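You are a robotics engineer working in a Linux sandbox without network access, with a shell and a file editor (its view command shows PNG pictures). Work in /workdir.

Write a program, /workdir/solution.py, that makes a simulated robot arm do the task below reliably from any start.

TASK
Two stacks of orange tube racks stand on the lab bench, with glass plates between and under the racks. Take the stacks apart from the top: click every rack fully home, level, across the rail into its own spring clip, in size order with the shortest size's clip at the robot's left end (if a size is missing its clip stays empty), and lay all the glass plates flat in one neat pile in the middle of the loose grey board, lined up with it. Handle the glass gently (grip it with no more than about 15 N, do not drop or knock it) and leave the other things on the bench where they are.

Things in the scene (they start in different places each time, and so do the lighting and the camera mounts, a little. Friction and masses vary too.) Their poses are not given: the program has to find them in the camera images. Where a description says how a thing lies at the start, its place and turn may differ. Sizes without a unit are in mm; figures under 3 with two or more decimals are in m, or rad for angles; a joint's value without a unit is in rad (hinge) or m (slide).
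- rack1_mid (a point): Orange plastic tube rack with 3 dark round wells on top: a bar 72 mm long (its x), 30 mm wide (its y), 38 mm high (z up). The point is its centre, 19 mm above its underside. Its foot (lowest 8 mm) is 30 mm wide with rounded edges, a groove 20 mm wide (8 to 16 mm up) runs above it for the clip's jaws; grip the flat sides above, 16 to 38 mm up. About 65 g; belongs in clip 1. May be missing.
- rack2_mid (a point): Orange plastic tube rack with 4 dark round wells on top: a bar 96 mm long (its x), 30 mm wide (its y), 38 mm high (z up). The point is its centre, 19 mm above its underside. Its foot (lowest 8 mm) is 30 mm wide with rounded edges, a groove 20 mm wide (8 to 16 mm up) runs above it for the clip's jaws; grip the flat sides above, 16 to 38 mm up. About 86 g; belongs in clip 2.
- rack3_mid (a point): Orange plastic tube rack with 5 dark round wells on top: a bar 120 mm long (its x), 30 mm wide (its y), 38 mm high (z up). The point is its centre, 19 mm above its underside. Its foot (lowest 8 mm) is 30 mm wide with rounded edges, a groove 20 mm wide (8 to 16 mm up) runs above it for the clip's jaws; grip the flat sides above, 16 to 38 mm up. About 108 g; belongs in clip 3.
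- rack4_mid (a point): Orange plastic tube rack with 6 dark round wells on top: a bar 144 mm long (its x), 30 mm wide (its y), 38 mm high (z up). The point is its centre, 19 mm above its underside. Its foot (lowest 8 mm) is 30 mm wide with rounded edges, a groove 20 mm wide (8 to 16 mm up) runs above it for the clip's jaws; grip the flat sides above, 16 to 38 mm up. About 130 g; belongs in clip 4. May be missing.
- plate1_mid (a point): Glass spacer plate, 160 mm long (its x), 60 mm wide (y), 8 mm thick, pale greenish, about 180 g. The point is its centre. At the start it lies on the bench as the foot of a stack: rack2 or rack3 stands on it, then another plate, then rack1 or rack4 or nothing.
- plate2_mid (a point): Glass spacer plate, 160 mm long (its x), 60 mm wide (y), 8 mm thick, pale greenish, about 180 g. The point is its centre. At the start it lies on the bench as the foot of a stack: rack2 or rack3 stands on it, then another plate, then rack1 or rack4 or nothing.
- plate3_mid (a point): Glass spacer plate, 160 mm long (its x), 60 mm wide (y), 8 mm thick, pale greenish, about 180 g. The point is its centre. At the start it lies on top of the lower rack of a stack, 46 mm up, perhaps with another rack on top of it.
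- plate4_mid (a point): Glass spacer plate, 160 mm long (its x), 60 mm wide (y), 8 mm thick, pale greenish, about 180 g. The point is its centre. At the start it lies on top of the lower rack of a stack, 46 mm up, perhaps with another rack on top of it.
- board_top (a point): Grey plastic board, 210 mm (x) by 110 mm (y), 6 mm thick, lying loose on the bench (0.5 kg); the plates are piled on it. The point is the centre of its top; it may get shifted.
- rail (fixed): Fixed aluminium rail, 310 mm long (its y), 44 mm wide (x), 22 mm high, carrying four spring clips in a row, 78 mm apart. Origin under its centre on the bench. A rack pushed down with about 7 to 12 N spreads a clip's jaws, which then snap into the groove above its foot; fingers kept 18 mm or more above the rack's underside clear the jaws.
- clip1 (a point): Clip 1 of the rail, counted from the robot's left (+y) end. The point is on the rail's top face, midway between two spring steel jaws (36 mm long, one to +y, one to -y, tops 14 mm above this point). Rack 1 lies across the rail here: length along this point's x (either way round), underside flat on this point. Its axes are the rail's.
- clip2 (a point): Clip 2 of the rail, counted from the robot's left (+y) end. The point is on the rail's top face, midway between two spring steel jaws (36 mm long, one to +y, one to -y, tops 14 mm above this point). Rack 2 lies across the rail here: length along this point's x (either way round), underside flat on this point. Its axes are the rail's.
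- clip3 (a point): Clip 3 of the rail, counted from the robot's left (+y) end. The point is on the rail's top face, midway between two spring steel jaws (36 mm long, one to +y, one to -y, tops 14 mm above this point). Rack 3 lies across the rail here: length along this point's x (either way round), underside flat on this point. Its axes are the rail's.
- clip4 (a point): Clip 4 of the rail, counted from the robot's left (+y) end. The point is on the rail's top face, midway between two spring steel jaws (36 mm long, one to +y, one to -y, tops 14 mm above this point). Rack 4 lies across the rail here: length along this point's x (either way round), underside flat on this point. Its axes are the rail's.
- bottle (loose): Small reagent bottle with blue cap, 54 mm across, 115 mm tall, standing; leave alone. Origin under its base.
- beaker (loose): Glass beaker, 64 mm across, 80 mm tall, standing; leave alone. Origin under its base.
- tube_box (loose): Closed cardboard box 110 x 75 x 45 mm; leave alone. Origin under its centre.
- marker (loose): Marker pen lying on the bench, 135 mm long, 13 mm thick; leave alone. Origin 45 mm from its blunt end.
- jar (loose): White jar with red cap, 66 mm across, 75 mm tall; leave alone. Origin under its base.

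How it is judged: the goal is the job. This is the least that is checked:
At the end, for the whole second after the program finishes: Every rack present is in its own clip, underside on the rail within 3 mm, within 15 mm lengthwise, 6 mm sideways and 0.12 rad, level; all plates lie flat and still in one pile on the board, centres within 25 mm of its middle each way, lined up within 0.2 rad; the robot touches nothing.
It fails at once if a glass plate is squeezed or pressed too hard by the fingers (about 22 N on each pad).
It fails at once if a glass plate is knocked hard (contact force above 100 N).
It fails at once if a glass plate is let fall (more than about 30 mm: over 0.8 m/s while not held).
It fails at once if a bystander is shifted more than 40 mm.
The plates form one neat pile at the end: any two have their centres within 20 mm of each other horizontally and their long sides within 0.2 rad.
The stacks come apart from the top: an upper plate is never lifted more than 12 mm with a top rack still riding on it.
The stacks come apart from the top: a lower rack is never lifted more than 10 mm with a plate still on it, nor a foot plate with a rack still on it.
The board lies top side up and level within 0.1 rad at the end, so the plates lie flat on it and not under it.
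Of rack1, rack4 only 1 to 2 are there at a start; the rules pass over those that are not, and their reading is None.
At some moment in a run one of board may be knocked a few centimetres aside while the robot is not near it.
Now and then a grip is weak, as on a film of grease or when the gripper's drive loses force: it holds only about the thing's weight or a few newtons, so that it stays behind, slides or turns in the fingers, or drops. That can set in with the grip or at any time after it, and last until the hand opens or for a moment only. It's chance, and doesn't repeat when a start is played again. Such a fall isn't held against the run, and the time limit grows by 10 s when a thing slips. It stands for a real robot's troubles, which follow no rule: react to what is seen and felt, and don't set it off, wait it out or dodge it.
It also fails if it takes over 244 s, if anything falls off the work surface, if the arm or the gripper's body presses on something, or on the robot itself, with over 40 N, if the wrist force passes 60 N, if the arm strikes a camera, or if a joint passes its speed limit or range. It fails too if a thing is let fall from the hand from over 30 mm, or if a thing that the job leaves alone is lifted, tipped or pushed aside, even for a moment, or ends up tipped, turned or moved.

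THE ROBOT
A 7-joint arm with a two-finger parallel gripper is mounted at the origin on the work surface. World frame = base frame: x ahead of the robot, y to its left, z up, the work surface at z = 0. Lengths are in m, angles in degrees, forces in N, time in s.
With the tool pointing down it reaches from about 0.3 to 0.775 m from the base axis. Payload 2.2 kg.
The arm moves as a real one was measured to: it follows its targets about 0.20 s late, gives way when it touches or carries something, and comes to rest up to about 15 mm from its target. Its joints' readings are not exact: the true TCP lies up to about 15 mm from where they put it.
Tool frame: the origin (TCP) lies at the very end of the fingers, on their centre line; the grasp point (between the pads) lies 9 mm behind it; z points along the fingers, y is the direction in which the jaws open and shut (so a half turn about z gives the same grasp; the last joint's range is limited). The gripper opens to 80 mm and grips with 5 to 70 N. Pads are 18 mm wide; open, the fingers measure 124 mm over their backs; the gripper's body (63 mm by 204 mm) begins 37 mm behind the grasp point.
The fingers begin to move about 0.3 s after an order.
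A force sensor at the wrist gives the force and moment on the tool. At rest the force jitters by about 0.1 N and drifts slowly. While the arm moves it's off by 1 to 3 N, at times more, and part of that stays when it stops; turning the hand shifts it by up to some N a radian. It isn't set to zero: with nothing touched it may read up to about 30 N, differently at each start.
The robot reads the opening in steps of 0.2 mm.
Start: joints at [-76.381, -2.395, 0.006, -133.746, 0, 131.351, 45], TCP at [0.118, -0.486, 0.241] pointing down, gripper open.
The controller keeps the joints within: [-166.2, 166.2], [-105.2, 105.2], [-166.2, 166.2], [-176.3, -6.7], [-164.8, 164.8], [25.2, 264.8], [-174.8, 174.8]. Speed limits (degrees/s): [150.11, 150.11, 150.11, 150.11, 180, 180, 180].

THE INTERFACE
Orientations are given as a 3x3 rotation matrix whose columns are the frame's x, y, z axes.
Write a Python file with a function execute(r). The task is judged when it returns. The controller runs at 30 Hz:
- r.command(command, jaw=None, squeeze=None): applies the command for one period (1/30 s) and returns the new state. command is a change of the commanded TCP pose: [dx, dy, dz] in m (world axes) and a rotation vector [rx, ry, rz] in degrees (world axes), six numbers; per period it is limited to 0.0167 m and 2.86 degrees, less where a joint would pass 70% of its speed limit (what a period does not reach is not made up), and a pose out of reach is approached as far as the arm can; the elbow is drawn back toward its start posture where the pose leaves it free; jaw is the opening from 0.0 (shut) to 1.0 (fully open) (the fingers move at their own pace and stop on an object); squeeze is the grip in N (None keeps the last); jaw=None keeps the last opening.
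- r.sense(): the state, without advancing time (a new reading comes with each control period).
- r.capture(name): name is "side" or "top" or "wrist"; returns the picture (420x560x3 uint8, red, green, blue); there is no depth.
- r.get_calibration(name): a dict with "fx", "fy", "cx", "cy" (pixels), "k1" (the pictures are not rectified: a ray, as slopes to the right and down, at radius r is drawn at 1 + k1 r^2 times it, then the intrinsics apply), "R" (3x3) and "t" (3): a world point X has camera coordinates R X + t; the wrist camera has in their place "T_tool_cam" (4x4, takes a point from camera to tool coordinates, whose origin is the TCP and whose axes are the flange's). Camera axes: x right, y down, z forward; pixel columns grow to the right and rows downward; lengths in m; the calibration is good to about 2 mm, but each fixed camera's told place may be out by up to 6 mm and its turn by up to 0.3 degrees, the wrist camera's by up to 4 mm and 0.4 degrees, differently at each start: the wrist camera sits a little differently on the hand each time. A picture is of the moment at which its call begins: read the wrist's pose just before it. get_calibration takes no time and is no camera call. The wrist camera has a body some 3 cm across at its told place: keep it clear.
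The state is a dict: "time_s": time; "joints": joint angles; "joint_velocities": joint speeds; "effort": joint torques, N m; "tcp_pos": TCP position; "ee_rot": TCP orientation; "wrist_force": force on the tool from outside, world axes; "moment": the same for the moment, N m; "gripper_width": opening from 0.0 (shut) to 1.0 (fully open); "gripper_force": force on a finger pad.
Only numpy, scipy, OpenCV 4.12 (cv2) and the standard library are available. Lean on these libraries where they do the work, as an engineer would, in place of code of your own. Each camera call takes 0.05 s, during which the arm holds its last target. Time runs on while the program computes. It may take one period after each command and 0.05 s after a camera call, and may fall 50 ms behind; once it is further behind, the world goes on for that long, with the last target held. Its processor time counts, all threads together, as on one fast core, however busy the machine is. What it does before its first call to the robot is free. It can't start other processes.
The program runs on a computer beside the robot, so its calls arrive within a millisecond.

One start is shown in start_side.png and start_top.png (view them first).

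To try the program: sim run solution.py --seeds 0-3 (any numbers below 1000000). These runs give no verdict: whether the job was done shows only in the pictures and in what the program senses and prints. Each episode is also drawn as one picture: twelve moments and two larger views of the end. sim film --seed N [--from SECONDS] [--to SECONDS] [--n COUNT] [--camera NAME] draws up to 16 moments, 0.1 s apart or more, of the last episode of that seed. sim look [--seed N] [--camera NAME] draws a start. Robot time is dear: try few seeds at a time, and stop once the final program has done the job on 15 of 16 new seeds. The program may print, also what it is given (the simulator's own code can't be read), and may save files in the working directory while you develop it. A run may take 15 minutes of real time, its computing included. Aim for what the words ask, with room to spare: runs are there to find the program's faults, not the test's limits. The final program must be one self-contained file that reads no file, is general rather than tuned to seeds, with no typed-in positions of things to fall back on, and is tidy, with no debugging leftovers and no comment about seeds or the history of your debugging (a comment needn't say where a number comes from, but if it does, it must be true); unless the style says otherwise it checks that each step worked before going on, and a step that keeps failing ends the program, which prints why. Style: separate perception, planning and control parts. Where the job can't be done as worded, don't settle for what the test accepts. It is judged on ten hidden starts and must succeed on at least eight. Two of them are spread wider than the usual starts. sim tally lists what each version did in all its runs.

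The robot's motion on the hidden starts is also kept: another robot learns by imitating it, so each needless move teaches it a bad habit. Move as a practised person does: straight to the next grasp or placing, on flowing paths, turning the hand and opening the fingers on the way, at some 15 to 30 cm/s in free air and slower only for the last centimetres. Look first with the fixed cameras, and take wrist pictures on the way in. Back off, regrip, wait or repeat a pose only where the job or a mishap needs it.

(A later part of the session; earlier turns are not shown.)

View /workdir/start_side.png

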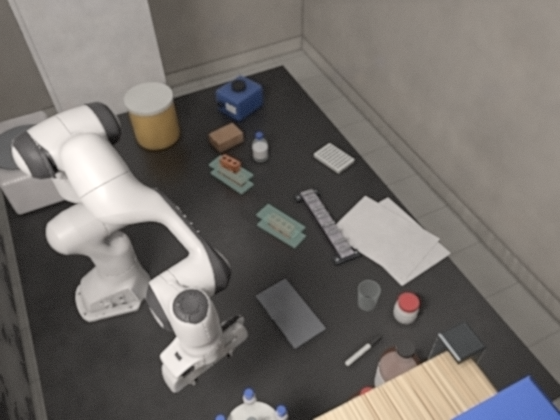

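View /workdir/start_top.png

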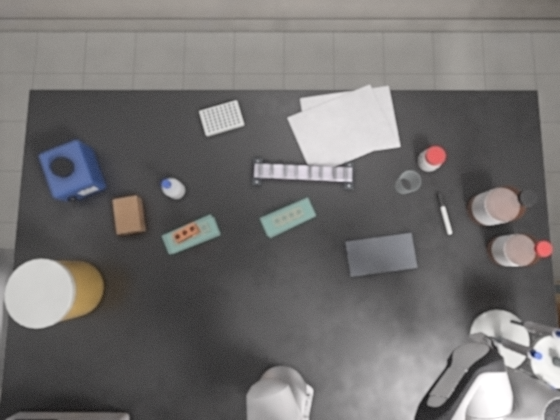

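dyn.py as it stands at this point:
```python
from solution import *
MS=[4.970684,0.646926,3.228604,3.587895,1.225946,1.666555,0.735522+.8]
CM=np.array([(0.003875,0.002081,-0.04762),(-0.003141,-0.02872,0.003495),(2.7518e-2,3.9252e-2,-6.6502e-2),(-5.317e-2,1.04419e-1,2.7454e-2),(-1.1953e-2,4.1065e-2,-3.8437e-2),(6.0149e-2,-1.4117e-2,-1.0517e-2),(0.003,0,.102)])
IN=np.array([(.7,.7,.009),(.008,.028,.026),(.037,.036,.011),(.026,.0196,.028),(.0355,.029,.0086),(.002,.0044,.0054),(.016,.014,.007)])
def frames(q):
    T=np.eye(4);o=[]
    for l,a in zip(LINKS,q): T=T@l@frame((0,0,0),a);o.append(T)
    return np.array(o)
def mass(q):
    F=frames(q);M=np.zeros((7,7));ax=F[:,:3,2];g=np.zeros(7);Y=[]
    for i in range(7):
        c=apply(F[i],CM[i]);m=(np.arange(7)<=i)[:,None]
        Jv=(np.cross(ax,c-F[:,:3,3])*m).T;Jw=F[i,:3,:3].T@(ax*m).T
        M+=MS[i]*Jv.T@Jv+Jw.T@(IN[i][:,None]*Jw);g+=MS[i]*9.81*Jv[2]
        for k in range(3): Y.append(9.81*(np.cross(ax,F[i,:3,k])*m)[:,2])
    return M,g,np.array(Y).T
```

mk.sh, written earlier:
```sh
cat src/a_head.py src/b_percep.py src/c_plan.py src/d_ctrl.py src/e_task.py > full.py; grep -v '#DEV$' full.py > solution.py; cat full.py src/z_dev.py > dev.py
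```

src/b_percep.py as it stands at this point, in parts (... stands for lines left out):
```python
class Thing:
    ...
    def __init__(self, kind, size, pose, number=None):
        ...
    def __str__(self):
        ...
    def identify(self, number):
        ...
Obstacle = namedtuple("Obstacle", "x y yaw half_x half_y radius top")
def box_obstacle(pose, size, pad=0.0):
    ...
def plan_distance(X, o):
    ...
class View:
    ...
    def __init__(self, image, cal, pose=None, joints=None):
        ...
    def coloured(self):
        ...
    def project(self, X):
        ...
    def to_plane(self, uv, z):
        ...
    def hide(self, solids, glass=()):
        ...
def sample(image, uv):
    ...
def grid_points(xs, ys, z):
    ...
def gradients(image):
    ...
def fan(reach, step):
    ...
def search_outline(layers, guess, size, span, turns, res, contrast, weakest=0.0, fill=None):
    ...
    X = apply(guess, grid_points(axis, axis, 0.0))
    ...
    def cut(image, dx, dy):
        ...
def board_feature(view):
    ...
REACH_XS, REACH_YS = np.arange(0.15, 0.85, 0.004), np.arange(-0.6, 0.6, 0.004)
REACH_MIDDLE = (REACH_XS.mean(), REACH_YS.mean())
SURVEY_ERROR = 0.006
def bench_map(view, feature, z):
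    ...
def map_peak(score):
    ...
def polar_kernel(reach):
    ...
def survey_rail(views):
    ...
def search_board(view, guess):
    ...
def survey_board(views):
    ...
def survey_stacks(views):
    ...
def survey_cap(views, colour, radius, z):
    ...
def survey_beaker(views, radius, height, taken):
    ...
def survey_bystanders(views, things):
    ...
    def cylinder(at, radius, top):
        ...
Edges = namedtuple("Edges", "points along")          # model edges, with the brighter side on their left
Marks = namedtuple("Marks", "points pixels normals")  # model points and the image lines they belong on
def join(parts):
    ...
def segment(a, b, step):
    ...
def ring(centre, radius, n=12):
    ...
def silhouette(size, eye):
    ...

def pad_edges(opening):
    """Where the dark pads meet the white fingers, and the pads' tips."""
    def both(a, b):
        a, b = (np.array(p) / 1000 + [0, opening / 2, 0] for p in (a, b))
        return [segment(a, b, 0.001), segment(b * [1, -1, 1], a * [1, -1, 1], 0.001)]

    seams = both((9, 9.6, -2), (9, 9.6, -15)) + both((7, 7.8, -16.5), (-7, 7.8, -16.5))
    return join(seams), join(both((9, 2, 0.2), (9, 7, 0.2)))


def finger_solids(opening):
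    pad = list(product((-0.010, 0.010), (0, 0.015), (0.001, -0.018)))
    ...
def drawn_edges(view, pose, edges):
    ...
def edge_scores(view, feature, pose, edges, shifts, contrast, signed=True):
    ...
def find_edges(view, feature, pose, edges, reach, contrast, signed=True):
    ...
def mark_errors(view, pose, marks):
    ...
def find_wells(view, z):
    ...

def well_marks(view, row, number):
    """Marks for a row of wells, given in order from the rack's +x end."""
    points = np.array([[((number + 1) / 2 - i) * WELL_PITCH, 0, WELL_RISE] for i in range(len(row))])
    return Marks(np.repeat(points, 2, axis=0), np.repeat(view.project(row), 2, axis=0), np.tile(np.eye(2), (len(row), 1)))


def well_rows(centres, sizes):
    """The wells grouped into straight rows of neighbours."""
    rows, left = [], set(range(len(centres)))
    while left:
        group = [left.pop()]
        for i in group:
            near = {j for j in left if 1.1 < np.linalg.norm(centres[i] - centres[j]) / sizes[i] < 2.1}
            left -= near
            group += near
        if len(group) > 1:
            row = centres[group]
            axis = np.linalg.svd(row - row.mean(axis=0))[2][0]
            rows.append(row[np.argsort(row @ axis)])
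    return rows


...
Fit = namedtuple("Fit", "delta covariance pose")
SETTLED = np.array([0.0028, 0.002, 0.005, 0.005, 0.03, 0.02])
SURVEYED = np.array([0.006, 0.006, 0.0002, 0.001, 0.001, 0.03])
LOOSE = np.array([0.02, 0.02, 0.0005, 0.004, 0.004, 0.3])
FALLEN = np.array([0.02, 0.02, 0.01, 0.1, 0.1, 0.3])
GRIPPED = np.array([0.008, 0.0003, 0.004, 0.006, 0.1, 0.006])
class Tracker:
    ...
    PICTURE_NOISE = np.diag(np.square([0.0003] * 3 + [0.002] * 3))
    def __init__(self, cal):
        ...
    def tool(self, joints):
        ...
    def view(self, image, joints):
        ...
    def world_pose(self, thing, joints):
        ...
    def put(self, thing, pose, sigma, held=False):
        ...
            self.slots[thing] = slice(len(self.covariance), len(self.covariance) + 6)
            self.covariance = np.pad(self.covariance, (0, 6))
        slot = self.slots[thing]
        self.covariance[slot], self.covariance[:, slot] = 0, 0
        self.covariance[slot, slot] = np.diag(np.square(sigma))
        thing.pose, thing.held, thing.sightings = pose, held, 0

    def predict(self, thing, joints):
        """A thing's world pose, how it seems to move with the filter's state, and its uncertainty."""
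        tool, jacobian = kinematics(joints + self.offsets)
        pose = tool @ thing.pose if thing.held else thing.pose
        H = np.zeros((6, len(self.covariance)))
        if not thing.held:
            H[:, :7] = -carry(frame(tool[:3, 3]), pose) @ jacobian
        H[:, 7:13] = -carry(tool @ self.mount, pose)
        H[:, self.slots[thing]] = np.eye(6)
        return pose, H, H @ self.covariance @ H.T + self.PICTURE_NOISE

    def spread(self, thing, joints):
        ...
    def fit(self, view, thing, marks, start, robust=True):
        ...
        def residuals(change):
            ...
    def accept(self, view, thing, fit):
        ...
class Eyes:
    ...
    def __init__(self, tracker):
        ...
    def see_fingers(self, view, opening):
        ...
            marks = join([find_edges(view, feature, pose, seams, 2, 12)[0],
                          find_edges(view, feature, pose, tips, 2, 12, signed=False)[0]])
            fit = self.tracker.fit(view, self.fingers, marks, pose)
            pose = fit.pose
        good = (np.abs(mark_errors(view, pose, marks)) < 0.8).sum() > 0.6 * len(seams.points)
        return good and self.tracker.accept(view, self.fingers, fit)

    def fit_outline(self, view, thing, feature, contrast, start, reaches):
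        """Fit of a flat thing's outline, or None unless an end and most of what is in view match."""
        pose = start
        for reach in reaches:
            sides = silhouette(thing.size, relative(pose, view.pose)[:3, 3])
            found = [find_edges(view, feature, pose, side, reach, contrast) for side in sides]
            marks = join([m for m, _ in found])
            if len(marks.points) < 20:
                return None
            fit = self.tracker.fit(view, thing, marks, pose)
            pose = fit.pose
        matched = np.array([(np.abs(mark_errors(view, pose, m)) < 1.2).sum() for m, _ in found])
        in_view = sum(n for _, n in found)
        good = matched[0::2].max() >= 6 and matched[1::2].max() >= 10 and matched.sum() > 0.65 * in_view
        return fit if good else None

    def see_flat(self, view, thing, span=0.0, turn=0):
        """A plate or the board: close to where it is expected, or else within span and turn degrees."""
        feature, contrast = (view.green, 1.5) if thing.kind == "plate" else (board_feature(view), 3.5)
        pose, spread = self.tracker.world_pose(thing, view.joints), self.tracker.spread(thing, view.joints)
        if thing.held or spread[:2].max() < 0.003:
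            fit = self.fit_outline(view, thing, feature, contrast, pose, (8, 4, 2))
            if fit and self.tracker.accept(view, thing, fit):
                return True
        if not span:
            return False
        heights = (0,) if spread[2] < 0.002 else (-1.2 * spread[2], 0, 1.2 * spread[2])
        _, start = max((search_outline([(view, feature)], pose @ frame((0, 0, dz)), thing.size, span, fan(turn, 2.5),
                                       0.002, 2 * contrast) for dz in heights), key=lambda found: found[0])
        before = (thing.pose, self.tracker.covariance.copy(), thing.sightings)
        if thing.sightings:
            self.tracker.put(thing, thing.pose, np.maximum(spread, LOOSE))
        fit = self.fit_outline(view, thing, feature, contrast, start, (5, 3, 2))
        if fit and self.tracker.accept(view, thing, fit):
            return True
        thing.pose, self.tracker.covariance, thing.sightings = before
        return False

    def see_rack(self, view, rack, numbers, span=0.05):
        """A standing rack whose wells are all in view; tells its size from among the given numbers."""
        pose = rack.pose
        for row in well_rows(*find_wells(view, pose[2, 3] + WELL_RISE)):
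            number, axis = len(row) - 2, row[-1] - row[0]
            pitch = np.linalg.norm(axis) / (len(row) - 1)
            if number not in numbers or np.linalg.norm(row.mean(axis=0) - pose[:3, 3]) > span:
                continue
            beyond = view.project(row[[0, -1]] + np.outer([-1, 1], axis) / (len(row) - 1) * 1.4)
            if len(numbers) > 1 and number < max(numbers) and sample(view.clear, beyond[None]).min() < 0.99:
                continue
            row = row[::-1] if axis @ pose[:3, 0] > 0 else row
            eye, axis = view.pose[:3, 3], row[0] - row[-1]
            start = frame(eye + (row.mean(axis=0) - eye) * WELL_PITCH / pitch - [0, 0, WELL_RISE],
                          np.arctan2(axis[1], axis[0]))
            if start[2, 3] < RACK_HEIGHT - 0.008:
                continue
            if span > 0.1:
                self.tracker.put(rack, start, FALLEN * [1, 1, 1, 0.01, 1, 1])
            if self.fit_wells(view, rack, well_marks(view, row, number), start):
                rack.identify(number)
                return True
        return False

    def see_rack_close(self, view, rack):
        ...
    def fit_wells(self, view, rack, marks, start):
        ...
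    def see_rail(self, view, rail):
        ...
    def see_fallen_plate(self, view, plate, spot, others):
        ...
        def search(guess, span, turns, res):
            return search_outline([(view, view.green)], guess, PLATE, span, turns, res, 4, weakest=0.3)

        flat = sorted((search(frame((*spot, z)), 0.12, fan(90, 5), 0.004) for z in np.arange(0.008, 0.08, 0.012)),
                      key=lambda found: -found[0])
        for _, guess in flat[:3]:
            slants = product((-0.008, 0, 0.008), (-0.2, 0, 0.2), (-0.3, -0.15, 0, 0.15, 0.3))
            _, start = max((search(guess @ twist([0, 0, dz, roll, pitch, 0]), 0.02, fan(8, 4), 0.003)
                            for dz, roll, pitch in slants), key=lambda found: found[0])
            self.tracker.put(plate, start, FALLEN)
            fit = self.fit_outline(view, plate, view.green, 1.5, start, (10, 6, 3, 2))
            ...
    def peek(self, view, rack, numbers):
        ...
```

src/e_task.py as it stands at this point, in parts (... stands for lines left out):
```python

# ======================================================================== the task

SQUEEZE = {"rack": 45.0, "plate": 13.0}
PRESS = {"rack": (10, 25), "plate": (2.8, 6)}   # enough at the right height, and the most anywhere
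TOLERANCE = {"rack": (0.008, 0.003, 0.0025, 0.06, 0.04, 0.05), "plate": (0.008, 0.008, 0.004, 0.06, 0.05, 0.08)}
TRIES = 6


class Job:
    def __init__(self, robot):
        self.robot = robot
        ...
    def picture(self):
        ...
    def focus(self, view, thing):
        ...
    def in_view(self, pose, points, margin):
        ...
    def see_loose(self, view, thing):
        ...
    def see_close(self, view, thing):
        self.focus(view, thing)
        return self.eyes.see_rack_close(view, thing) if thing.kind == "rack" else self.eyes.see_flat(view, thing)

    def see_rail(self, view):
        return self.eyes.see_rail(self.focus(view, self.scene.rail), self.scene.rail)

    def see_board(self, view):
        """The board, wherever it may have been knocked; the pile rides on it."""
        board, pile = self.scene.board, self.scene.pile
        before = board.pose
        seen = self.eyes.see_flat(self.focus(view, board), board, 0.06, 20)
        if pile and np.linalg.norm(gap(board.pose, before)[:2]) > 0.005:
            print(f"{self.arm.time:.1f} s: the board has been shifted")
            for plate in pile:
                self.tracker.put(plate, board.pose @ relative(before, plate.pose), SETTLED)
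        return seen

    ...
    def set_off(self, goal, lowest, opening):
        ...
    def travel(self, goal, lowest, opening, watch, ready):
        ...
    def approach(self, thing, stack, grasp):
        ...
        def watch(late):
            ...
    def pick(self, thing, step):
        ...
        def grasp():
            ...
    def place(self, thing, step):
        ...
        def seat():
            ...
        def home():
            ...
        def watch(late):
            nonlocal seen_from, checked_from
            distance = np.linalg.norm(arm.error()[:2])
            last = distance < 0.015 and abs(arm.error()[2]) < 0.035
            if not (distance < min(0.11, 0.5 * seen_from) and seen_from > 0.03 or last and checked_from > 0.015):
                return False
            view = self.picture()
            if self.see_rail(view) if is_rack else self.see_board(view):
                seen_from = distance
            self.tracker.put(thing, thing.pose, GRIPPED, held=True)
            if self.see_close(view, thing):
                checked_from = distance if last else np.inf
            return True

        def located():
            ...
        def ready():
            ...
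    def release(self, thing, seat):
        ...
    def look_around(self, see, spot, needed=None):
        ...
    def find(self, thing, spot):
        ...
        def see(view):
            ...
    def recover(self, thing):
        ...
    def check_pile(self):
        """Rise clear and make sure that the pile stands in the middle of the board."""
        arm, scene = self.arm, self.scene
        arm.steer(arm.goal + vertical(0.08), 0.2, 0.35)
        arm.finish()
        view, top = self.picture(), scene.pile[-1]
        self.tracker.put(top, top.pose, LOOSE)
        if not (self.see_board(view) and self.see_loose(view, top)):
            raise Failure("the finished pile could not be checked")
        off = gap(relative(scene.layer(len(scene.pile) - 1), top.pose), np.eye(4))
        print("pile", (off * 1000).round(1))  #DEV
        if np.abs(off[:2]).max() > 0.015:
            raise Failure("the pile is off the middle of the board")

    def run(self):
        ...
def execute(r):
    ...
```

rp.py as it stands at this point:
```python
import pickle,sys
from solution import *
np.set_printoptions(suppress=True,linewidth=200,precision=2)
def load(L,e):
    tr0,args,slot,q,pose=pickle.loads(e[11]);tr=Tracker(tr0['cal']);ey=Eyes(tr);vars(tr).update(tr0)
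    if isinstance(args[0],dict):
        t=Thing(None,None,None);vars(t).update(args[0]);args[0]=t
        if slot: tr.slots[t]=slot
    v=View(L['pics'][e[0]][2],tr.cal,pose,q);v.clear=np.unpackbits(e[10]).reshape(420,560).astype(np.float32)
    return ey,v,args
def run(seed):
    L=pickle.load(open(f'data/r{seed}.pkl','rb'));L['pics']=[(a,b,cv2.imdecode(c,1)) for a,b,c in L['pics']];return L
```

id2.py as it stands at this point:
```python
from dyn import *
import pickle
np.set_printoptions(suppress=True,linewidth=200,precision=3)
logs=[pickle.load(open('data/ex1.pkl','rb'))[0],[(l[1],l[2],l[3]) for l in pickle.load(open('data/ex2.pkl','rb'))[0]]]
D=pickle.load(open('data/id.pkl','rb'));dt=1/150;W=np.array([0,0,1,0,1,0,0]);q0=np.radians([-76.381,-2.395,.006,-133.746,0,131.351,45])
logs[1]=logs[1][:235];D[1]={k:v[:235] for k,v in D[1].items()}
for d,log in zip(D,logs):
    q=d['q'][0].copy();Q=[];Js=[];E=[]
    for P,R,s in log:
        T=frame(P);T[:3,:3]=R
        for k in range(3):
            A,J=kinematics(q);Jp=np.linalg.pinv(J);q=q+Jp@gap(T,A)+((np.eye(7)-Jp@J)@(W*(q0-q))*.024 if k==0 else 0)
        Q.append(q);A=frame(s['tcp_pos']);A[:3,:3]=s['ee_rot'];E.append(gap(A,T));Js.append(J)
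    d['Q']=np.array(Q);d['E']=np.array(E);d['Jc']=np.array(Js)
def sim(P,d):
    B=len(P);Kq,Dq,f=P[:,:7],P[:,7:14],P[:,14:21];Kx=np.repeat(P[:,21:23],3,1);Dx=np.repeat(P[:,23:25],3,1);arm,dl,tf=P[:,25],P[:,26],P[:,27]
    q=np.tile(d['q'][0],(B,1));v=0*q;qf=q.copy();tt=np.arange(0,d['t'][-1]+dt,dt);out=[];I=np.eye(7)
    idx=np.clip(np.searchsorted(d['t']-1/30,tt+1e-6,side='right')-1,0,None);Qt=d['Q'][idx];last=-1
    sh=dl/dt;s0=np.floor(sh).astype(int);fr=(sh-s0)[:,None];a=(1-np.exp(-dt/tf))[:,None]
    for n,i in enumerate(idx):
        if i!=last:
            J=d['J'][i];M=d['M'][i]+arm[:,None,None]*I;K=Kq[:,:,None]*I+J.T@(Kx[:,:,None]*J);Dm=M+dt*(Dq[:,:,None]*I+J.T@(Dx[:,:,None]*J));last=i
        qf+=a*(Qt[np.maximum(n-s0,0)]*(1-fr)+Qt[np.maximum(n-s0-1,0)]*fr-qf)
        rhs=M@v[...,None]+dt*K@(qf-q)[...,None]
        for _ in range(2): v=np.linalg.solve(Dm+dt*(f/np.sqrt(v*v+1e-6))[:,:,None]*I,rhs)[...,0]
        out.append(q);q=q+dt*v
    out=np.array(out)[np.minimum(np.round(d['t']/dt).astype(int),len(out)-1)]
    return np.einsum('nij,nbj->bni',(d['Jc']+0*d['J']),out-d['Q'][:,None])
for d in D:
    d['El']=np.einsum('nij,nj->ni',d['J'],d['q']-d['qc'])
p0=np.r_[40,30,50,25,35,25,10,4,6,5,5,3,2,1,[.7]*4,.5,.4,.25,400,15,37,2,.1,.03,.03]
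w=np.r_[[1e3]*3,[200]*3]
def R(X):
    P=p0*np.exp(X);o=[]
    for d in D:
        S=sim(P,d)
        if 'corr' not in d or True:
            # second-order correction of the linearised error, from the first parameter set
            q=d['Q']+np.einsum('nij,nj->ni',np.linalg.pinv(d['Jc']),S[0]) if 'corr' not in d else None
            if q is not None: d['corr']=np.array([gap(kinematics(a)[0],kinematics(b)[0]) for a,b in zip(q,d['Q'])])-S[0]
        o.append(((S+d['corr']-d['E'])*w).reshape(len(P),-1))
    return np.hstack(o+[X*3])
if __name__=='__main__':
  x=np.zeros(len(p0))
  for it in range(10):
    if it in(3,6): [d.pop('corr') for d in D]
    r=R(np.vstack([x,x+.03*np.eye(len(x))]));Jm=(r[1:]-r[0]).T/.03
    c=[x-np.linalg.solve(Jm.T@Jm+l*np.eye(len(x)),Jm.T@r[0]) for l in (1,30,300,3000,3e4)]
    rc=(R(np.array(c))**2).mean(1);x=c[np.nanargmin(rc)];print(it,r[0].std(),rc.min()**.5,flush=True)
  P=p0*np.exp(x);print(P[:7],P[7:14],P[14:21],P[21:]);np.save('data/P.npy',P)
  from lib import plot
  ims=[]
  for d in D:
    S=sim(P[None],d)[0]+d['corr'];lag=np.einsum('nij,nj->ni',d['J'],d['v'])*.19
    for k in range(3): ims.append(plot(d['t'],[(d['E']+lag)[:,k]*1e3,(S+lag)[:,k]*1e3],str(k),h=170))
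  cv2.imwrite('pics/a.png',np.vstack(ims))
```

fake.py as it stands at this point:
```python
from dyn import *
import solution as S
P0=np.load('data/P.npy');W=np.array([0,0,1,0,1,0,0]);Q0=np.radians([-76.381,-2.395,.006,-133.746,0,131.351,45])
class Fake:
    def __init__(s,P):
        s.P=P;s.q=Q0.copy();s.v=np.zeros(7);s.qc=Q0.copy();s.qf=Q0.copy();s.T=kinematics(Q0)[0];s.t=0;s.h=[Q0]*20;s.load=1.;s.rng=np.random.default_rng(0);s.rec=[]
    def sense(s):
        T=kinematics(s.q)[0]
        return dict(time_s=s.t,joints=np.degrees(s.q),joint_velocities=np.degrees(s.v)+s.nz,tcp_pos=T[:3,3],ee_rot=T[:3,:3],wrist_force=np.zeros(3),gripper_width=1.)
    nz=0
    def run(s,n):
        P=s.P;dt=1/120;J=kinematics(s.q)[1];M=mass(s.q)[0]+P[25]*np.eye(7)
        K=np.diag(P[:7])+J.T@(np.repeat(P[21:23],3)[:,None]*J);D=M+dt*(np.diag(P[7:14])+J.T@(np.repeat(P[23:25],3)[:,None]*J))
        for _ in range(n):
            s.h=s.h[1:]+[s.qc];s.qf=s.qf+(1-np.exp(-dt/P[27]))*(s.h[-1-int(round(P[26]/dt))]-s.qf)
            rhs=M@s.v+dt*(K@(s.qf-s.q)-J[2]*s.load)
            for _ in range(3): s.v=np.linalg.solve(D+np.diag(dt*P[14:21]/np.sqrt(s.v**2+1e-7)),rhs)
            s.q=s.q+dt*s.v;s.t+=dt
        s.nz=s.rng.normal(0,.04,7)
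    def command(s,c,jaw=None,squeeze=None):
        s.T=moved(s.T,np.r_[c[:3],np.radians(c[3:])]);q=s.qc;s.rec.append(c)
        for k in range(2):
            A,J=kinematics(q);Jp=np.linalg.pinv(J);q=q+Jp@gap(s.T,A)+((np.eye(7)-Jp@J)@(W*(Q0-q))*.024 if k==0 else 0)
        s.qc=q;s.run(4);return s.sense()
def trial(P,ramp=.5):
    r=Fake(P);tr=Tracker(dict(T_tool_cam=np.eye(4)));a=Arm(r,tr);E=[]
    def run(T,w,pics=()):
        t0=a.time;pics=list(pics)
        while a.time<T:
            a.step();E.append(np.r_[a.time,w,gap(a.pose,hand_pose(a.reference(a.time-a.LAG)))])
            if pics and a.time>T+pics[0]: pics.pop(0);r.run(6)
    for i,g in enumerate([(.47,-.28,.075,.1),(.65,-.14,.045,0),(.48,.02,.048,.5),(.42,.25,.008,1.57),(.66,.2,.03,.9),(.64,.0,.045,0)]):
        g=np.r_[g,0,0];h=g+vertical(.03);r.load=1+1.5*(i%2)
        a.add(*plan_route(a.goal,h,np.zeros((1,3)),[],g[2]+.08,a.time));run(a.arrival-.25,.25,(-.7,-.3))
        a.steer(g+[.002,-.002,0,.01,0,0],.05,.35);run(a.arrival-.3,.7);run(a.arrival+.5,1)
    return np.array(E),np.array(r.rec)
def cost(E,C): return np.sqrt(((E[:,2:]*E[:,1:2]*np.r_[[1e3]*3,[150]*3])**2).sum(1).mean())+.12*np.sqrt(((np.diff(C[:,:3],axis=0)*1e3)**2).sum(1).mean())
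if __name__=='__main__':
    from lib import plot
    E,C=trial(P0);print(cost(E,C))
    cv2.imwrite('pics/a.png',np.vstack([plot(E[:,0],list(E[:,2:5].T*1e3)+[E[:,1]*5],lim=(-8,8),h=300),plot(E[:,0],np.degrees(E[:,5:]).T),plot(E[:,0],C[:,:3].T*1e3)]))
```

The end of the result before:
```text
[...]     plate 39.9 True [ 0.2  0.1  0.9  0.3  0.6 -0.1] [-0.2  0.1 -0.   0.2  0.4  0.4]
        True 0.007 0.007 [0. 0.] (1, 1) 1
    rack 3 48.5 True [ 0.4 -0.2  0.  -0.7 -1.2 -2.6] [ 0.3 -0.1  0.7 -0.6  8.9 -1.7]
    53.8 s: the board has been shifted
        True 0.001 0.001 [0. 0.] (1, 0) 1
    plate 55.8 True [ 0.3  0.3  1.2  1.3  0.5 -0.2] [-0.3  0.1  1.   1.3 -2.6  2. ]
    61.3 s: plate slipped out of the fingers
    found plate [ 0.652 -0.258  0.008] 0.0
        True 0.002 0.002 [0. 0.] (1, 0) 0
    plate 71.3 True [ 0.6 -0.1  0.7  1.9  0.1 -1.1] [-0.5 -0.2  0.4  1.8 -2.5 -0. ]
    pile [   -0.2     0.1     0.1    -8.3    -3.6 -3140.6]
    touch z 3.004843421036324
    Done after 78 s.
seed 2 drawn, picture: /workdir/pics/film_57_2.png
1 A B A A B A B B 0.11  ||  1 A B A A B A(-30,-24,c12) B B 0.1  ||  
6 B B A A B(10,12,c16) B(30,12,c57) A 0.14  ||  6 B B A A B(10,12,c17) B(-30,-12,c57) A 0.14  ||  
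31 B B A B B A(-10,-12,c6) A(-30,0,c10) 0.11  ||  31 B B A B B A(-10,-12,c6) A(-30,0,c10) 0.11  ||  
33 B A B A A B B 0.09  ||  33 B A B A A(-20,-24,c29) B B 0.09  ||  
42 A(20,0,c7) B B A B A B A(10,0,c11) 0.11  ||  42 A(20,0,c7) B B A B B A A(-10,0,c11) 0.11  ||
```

```bash
cd /workdir; python3 an.py 1 e 20 62 | grep board | cut -c1-130; python3 an.py 1 i 35 46.5; python3 an.py 1 p 15 47
```

View /workdir/pics/i.png

View /workdir/pics/p.png

```text
22 21.03 see_flat board True 19ms [(array([ 460.41, -208.51,    5.85]), -88.7)] [ 0.64 -0.43  0.17 -0.87  1.72 -1.1  -0.07] [ 1.35
23 21.28 see_flat board True 7ms [(array([ 460.91, -208.45,    5.81]), -88.7)] [ 0.67 -0.42  0.14 -0.84  1.72 -1.09 -0.09] [ 1.43 
24 21.5 see_flat board True 7ms [(array([ 461.68, -208.63,    5.82]), -88.6)] [ 0.66 -0.37  0.14 -0.77  1.73 -1.06 -0.15] [ 1.55  
25 21.72 see_flat board False 24ms [(array([ 461.68, -208.63,    5.82]), -88.6)] [ 0.66 -0.37  0.14 -0.77  1.73 -1.06 -0.15] [ 1.5
39 37.22 see_flat board True 20ms [(array([ 449.3 , -226.03,    5.45]), -88.5)] [ 0.6  -0.23  0.2  -0.65  1.84 -1.01 -0.33] [ 1.89
40 37.5 see_flat board True 8ms [(array([ 449.71, -225.77,    5.42]), -88.4)] [ 0.61 -0.21  0.2  -0.61  1.83 -1.   -0.33] [ 1.93  
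41 37.72 see_flat board True 11ms [(array([ 450.5 , -225.97,    5.57]), -88.4)] [ 0.6  -0.16  0.21 -0.54  1.84 -0.98 -0.39] [ 1.97
45 43.72 see_flat board True 11ms [(array([ 450.42, -226.33,    5.41]), -88.4)] [ 0.47 -0.13  0.32 -0.64  1.91 -0.68 -0.46] [ 1.96
46 43.93 see_flat board True 11ms [(array([ 450.35, -226.39,    5.41]), -88.4)] [ 0.47 -0.13  0.31 -0.66  1.92 -0.63 -0.49] [ 1.97
47 44.15 see_flat board True 12ms [(array([ 450.41, -226.41,    5.4 ]), -88.4)] [ 0.47 -0.13  0.32 -0.65  1.94 -0.63 -0.5 ] [ 1.98
48 44.37 see_flat board True 27ms [(array([ 450.88, -242.98,    5.6 ]), -88.4)] [ 0.45 -0.13  0.33 -0.66  1.92 -0.63 -0.47] [ 1.97
59 59.72 see_flat board True 32ms [(array([ 450.39, -226.3 ,    5.34]), -88.4)] [ 0.42 -0.12  0.36 -0.63  1.94 -0.63 -0.49] [ 2.13
60 59.93 see_flat board True 12ms [(array([ 450.46, -226.19,    5.24]), -88.4)] [ 0.42 -0.12  0.36 -0.63  1.94 -0.63 -0.5 ] [ 2.13
61 60.15 see_flat board True 11ms [(array([ 450.6 , -226.35,    5.3 ]), -88.4)] [ 0.41 -0.11  0.37 -0.62  1.93 -0.62 -0.5 ] [ 2.13
62 60.37 see_flat board True 11ms [(array([ 450.79, -226.5 ,    5.42]), -88.4)] [ 0.39 -0.09  0.39 -0.6   1.92 -0.62 -0.51] [ 2.14
11 pictures
```

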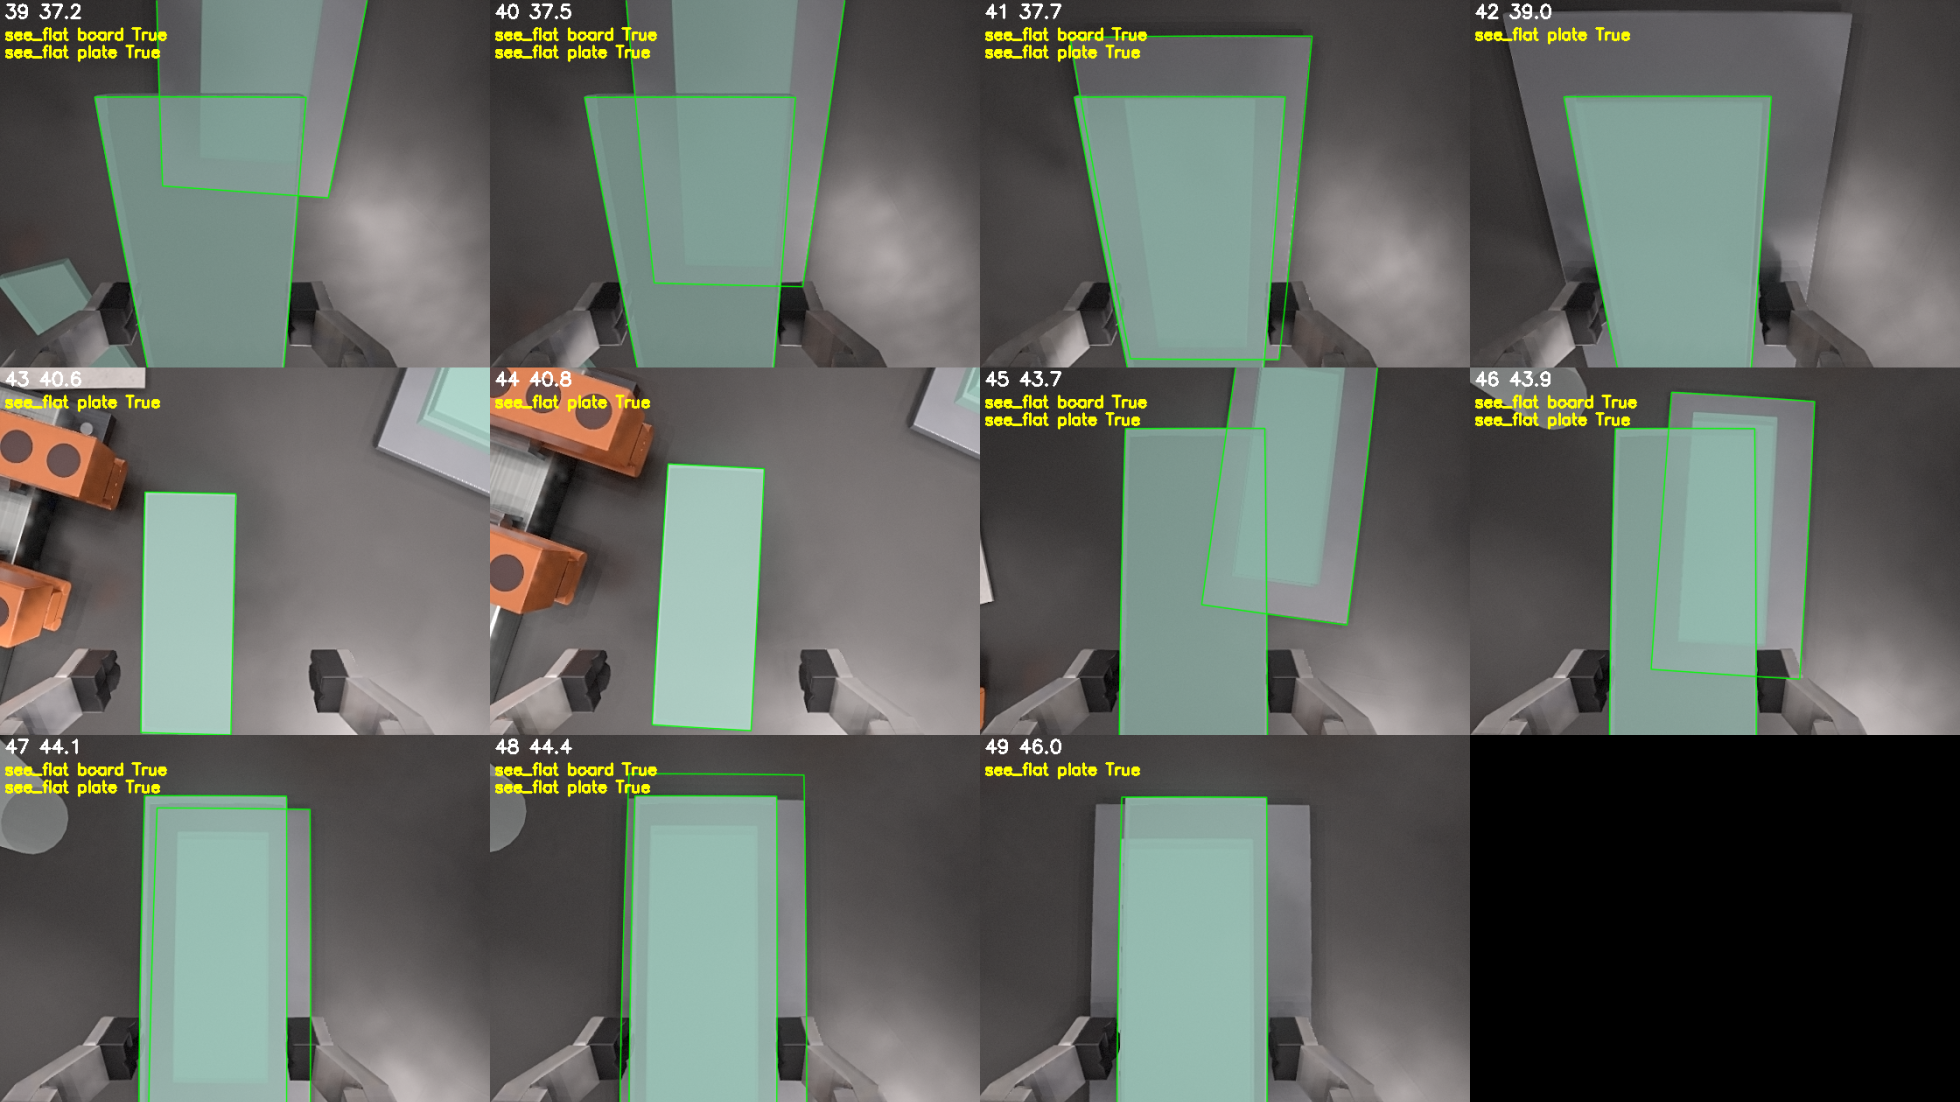

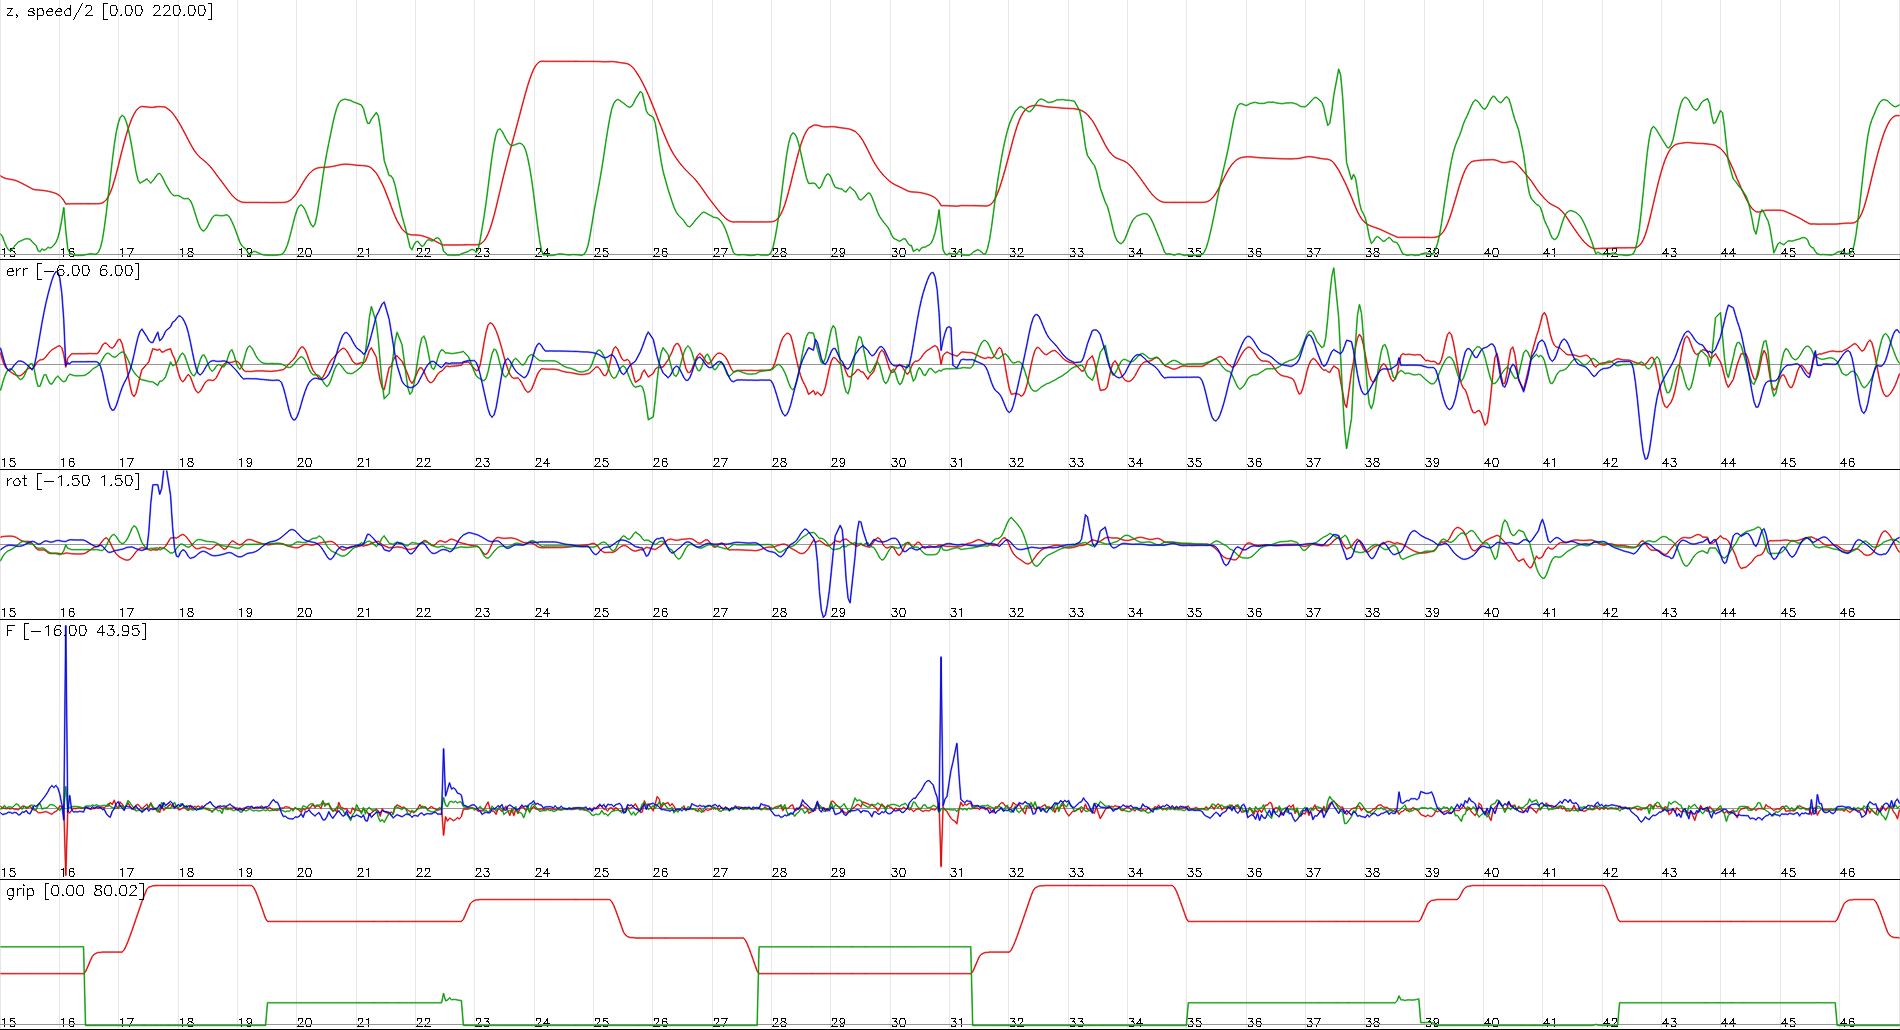

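```bash
cd /workdir; python3 - <<'E'
p='/workdir/src/b_percep.py';s=open(p).read()
s=s.replace("both((9, 9.6, -2), (9, 9.6, -15)) + both((7, 7.8, -16.5), (-7, 7.8, -16.5))","both((8.1, 9.6, -4.2), (8.1, 9.6, -17.2)) + both((6.1, 7.8, -18.7), (-7.9, 7.8, -18.7))").replace("both((9, 2, 0.2), (9, 7, 0.2))","both((8.1, 2, -2), (8.1, 7, -2))")
a=s.index("    def fit_outline(");b=s.index("    def see_rack(")
s=s[:a]+'''    def fit_outline(self, view, thing, start, reaches):
        """Fit of a flat thing's outline (None unless an end and a side match), and whether any edge is missing."""
        feature, contrast = flat_feature(view, thing)
        pose, fit = start, None
        for reach in reaches:
            sides = silhouette(thing.size, relative(pose, view.pose)[:3, 3])
            found = [find_edges(view, feature, pose, side, reach, contrast) for side in sides]
            marks = join([m for m, _ in found])
            if len(marks.points) < 16:
                break
            fit = self.tracker.fit(view, thing, marks, pose)
            pose = fit.pose
        matched = np.array([(np.abs(mark_errors(view, pose, m)) < 1.2).sum() for m, _ in found])
        in_view = np.array([n for _, n in found])
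        seen = matched > np.maximum(0.5 * in_view, 5)
        good = seen[0::2].any() and seen[1::2].any() and matched.sum() > 0.65 * in_view.sum()
        return fit if good else None, np.any(~seen & (in_view > 10))

    def see_flat(self, view, thing, span=0.0, turn=0):
        """A plate or the board: close to where it is expected, or else within span and turn degrees."""
        tracker = self.tracker
        pose, spread = tracker.world_pose(thing, view.joints), tracker.spread(thing, view.joints)
        if not span or spread[:2].max() < 0.003:
            fit, missing = self.fit_outline(view, thing, pose, (8, 4, 2))
            if fit and tracker.accept(view, thing, fit):
                return True
            if not span or not (fit or missing):
                return False
        feature, contrast = flat_feature(view, thing)
        heights = (0,) if spread[2] < 0.002 else (-1.2 * spread[2], 0, 1.2 * spread[2])
        _, start = max((search_outline([(view, feature)], pose @ frame((0, 0, dz)), thing.size, span, fan(turn, 2.5),
                                       0.002, 2 * contrast) for dz in heights), key=lambda found: found[0])
        before = (tracker.covariance.copy(), thing.sightings)
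        if thing.sightings or thing.kind == "board":
            tracker.loosen(thing, LOOSE * [1, 1, 0, 0, 0, 1])
        fit, _ = self.fit_outline(view, thing, start, (5, 3, 2))
        if fit and tracker.accept(view, thing, fit):
            return True
        tracker.covariance, thing.sightings = before
        return False

'''+s[b:]
s=s.replace('''        before = (tracker.covariance.copy(), thing.sightings)
        if thing.sightings or thing.kind == "board":
            tracker.loosen(thing, LOOSE * [1, 1, 0, 0, 0, 1])
''','''        before = tracker.covariance.copy()
        tracker.loosen(thing, LOOSE * [1, 1, 0, 0, 0, 1])
''').replace("        tracker.covariance, thing.sightings = before\n","        tracker.covariance = before\n")
s=s.replace('''    def predict(self''','''    def loosen(self, thing, sigma):
        self.covariance[self.slots[thing], self.slots[thing]] += np.diag(np.square(sigma))

    def predict(self''')
s=s.replace("fit = self.fit_outline(view, plate, view.green, 1.5, start, (10, 6, 3, 2))","fit, _ = self.fit_outline(view, plate, start, (10, 6, 3, 2))")
s=s.replace('''def well_rows(''','''def flat_feature(view, thing):
    """The feature in which a plate or the board stands out, and the least step at its edge."""
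    return (view.green, 1.5) if thing.kind == "plate" else (board_feature(view), 3.5)


def well_rows(''')
open(p,'w').write(s)
p='/workdir/src/e_task.py';s=open(p).read()
s=s.replace('''    def see_board(self, view):
        """The board, wherever it may have been knocked; the pile rides on it."""''','''    def see_board(self, view, span=0.06):
        """The board, which may have been knocked by up to span; the pile rides on it."""''').replace("board, 0.06, 20)","board, span, 20)")
s=s.replace('''            if self.see_rail(view) if is_rack else self.see_board(view):
                seen_from''','''            if self.see_rail(view) if is_rack else self.see_board(view, 0.06 * (seen_from == np.inf)):
                seen_from''')
s=s.replace('"rack": (0.008, 0.003, 0.0025,','"rack": (0.008, 0.003, 0.0035,').replace('"plate": (0.008, 0.008, 0.004,','"plate": (0.008, 0.008, 0.005,')
s=s.replace('''        print("pile", (off * 1000).round(1))''','''        print("pile", (wrap(off, np.pi) * 1000).round(1))''')
open(p,'w').write(s)
E
sh mk.sh
cat > id3.py <<'E'
from dyn import *
import pickle
np.set_printoptions(suppress=True,linewidth=200,precision=3)
dt=1/120;D=[]
for seed in (1,2):
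    S=pickle.load(open(f'data/r{seed}.pkl','rb'))['steps'];S=[s for s in S if s[0]<45]
    t=np.array([s[0] for s in S]);q=np.radians([s[3]['joints'] for s in S]);v=np.radians([s[3]['joint_velocities'] for s in S])
    F=np.array([s[3]['wrist_force'] for s in S]);w=np.array([s[3]['gripper_width']*80 for s in S]);g=np.array([s[3]['gripper_force'] for s in S])
    z=np.array([s[2][2,3] for s in S]);load=(g>3)*np.where(w>50,1.8,1.)
    con=(np.linalg.norm(F-np.median(F,0),axis=1)>5)|(np.abs(np.diff(g,prepend=0))>3);con=np.convolve(con,np.ones(21),'same')>0
    Q=[];x=q[0].copy();Js=[];M=[];E=[];W=np.array([0,0,1,0,1,0,0]);q0=q[0]
    for i in range(len(S)-1):
        T=S[i+1][5]
        for k in range(3):
            A,J=kinematics(x);Jp=np.linalg.pinv(J);N=np.eye(7)-Jp@J;j=min(i+5,len(S)-1)
            nv=N@v[j];x=x+Jp@gap(T,A)+(N@(W*(q0-x))*.024+.15*N@(q[j]+nv/(np.linalg.norm(nv)+.01)*.025-x) if k==0 else 0)
        Q.append(x);Js.append(kinematics(q[i])[1]);M.append(mass(q[i])[0])
    n=len(Q);D.append(dict(t=t[:n],q=q[:n],v=v[:n],Q=np.array(Q),J=np.array(Js),M=np.array(M),load=load[:n],con=con[:n]))
def sim(P,d):
    B=len(P);Kq,Dq,f=P[:,:7],P[:,7:14],P[:,14:21];Kx=np.repeat(P[:,21:23],3,1);Dx=np.repeat(P[:,23:25],3,1);arm,dl,tf,ex=P[:,25:29].T
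    q=np.tile(d['q'][0],(B,1));v=0*q;qf=q.copy();tt=np.arange(d['t'][0],d['t'][-1]+dt,dt);out=[];I=np.eye(7)
    idx=np.clip(np.searchsorted(d['t'],tt+1e-4,side='right')-1,0,None);Qt=d['Q'][idx];last=-1
    sh=dl/dt;s0=np.floor(sh).astype(int);fr=(sh-s0)[:,None];a=(1-np.exp(-dt/tf))[:,None]
    for n,i in enumerate(idx):
        if i!=last:
            J=d['J'][i];M=d['M'][i]+arm[:,None,None]*I;K=Kq[:,:,None]*I+J.T@(Kx[:,:,None]*J);Dm=M+dt*(Dq[:,:,None]*I+J.T@(Dx[:,:,None]*J));last=i
            if d['con'][i]: q=np.tile(d['q'][i],(B,1));v=np.tile(d['v'][i],(B,1))
            ld=(d['load'][i]+ex)[:,None]*J[2]
        qf+=a*(Qt[np.maximum(n-s0,0)]*(1-fr)+Qt[np.maximum(n-s0-1,0)]*fr-qf)
        rhs=M@v[...,None]+dt*(K@(qf-q)[...,None]-ld[...,None])
        for _ in range(3): v=np.linalg.solve(Dm+dt*(f/np.sqrt(v*v+1e-7))[:,:,None]*I,rhs)[...,0]
        out.append(q);q=q+dt*v
    out=np.array(out);k=np.clip((d['t']-d['t'][0])/dt,0,len(out)-1.001);k0=k.astype(int);fr=(k-k0)[:,None,None]
    return np.einsum('nij,nbj->bni',d['J'],out[k0]*(1-fr)+out[k0+1]*fr-d['q'][:,None])*~d['con'][:,None]
p0=np.r_[np.load('data/P.npy')[:28],.7];p0[[2,9]]=150,25;w=np.r_[[1e3]*3,[200]*3]
def R(X):
    P=p0*np.exp(X);o=[]
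    for d in D:
        e=sim(P,d)*w;o+=[e.reshape(len(P),-1),3*np.diff(e,axis=1).reshape(len(P),-1)]
    return np.nan_to_num(np.hstack(o+[X*5]),nan=1e3)
x=np.zeros(len(p0))
for it in range(8):
    r=R(np.vstack([x,x+.03*np.eye(len(x))]));Jm=(r[1:]-r[0]).T/.03
    c=[x-np.clip(np.linalg.solve(Jm.T@Jm+l*np.eye(len(x)),Jm.T@r[0]),-.6,.6) for l in (1,30,300,3000,3e4)]
    rc=(R(np.array(c))**2).mean(1);x=c[np.argmin(rc)];print(it,r[0].std(),rc.min()**.5,flush=True)
P=p0*np.exp(x);print(P[:7],P[7:14],P[14:21],P[21:]);np.save('data/P2.npy',P)
for d in D: print((sim(P[None],d)[0]*w).std(0))
E
OMP_NUM_THREADS=1 python3 id3.py 2>&1 | grep -v Warn
```

```text
0 1.321138882699375 0.9082719955223814
1 0.8894010328564517 0.8822348150259133
2 0.8630734527380742 0.8786639838858755
3 0.8588409217268764 0.8783892145500442
4 0.8585266579628676 0.8783433088905275
5 0.8584625326452637 0.8783403962270199
6 0.8584607945168207 0.878339894604597
7 0.8584626713379396 0.8783398289679498
[65.571 47.15  90.198 11.27  69.249 64.002  7.283] [ 9.357  9.435 11.184  3.533  9.03   7.617  0.987] [0.758 1.194 0.676 0.729 1.289 1.327 0.24 ] [306.722   9.53   24.557   1.258   0.031   0.057   0.032   1.388]
[1.245 1.456 0.601 0.454 0.478 1.112]
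[0.78  0.836 0.51  0.458 0.422 0.288]
```

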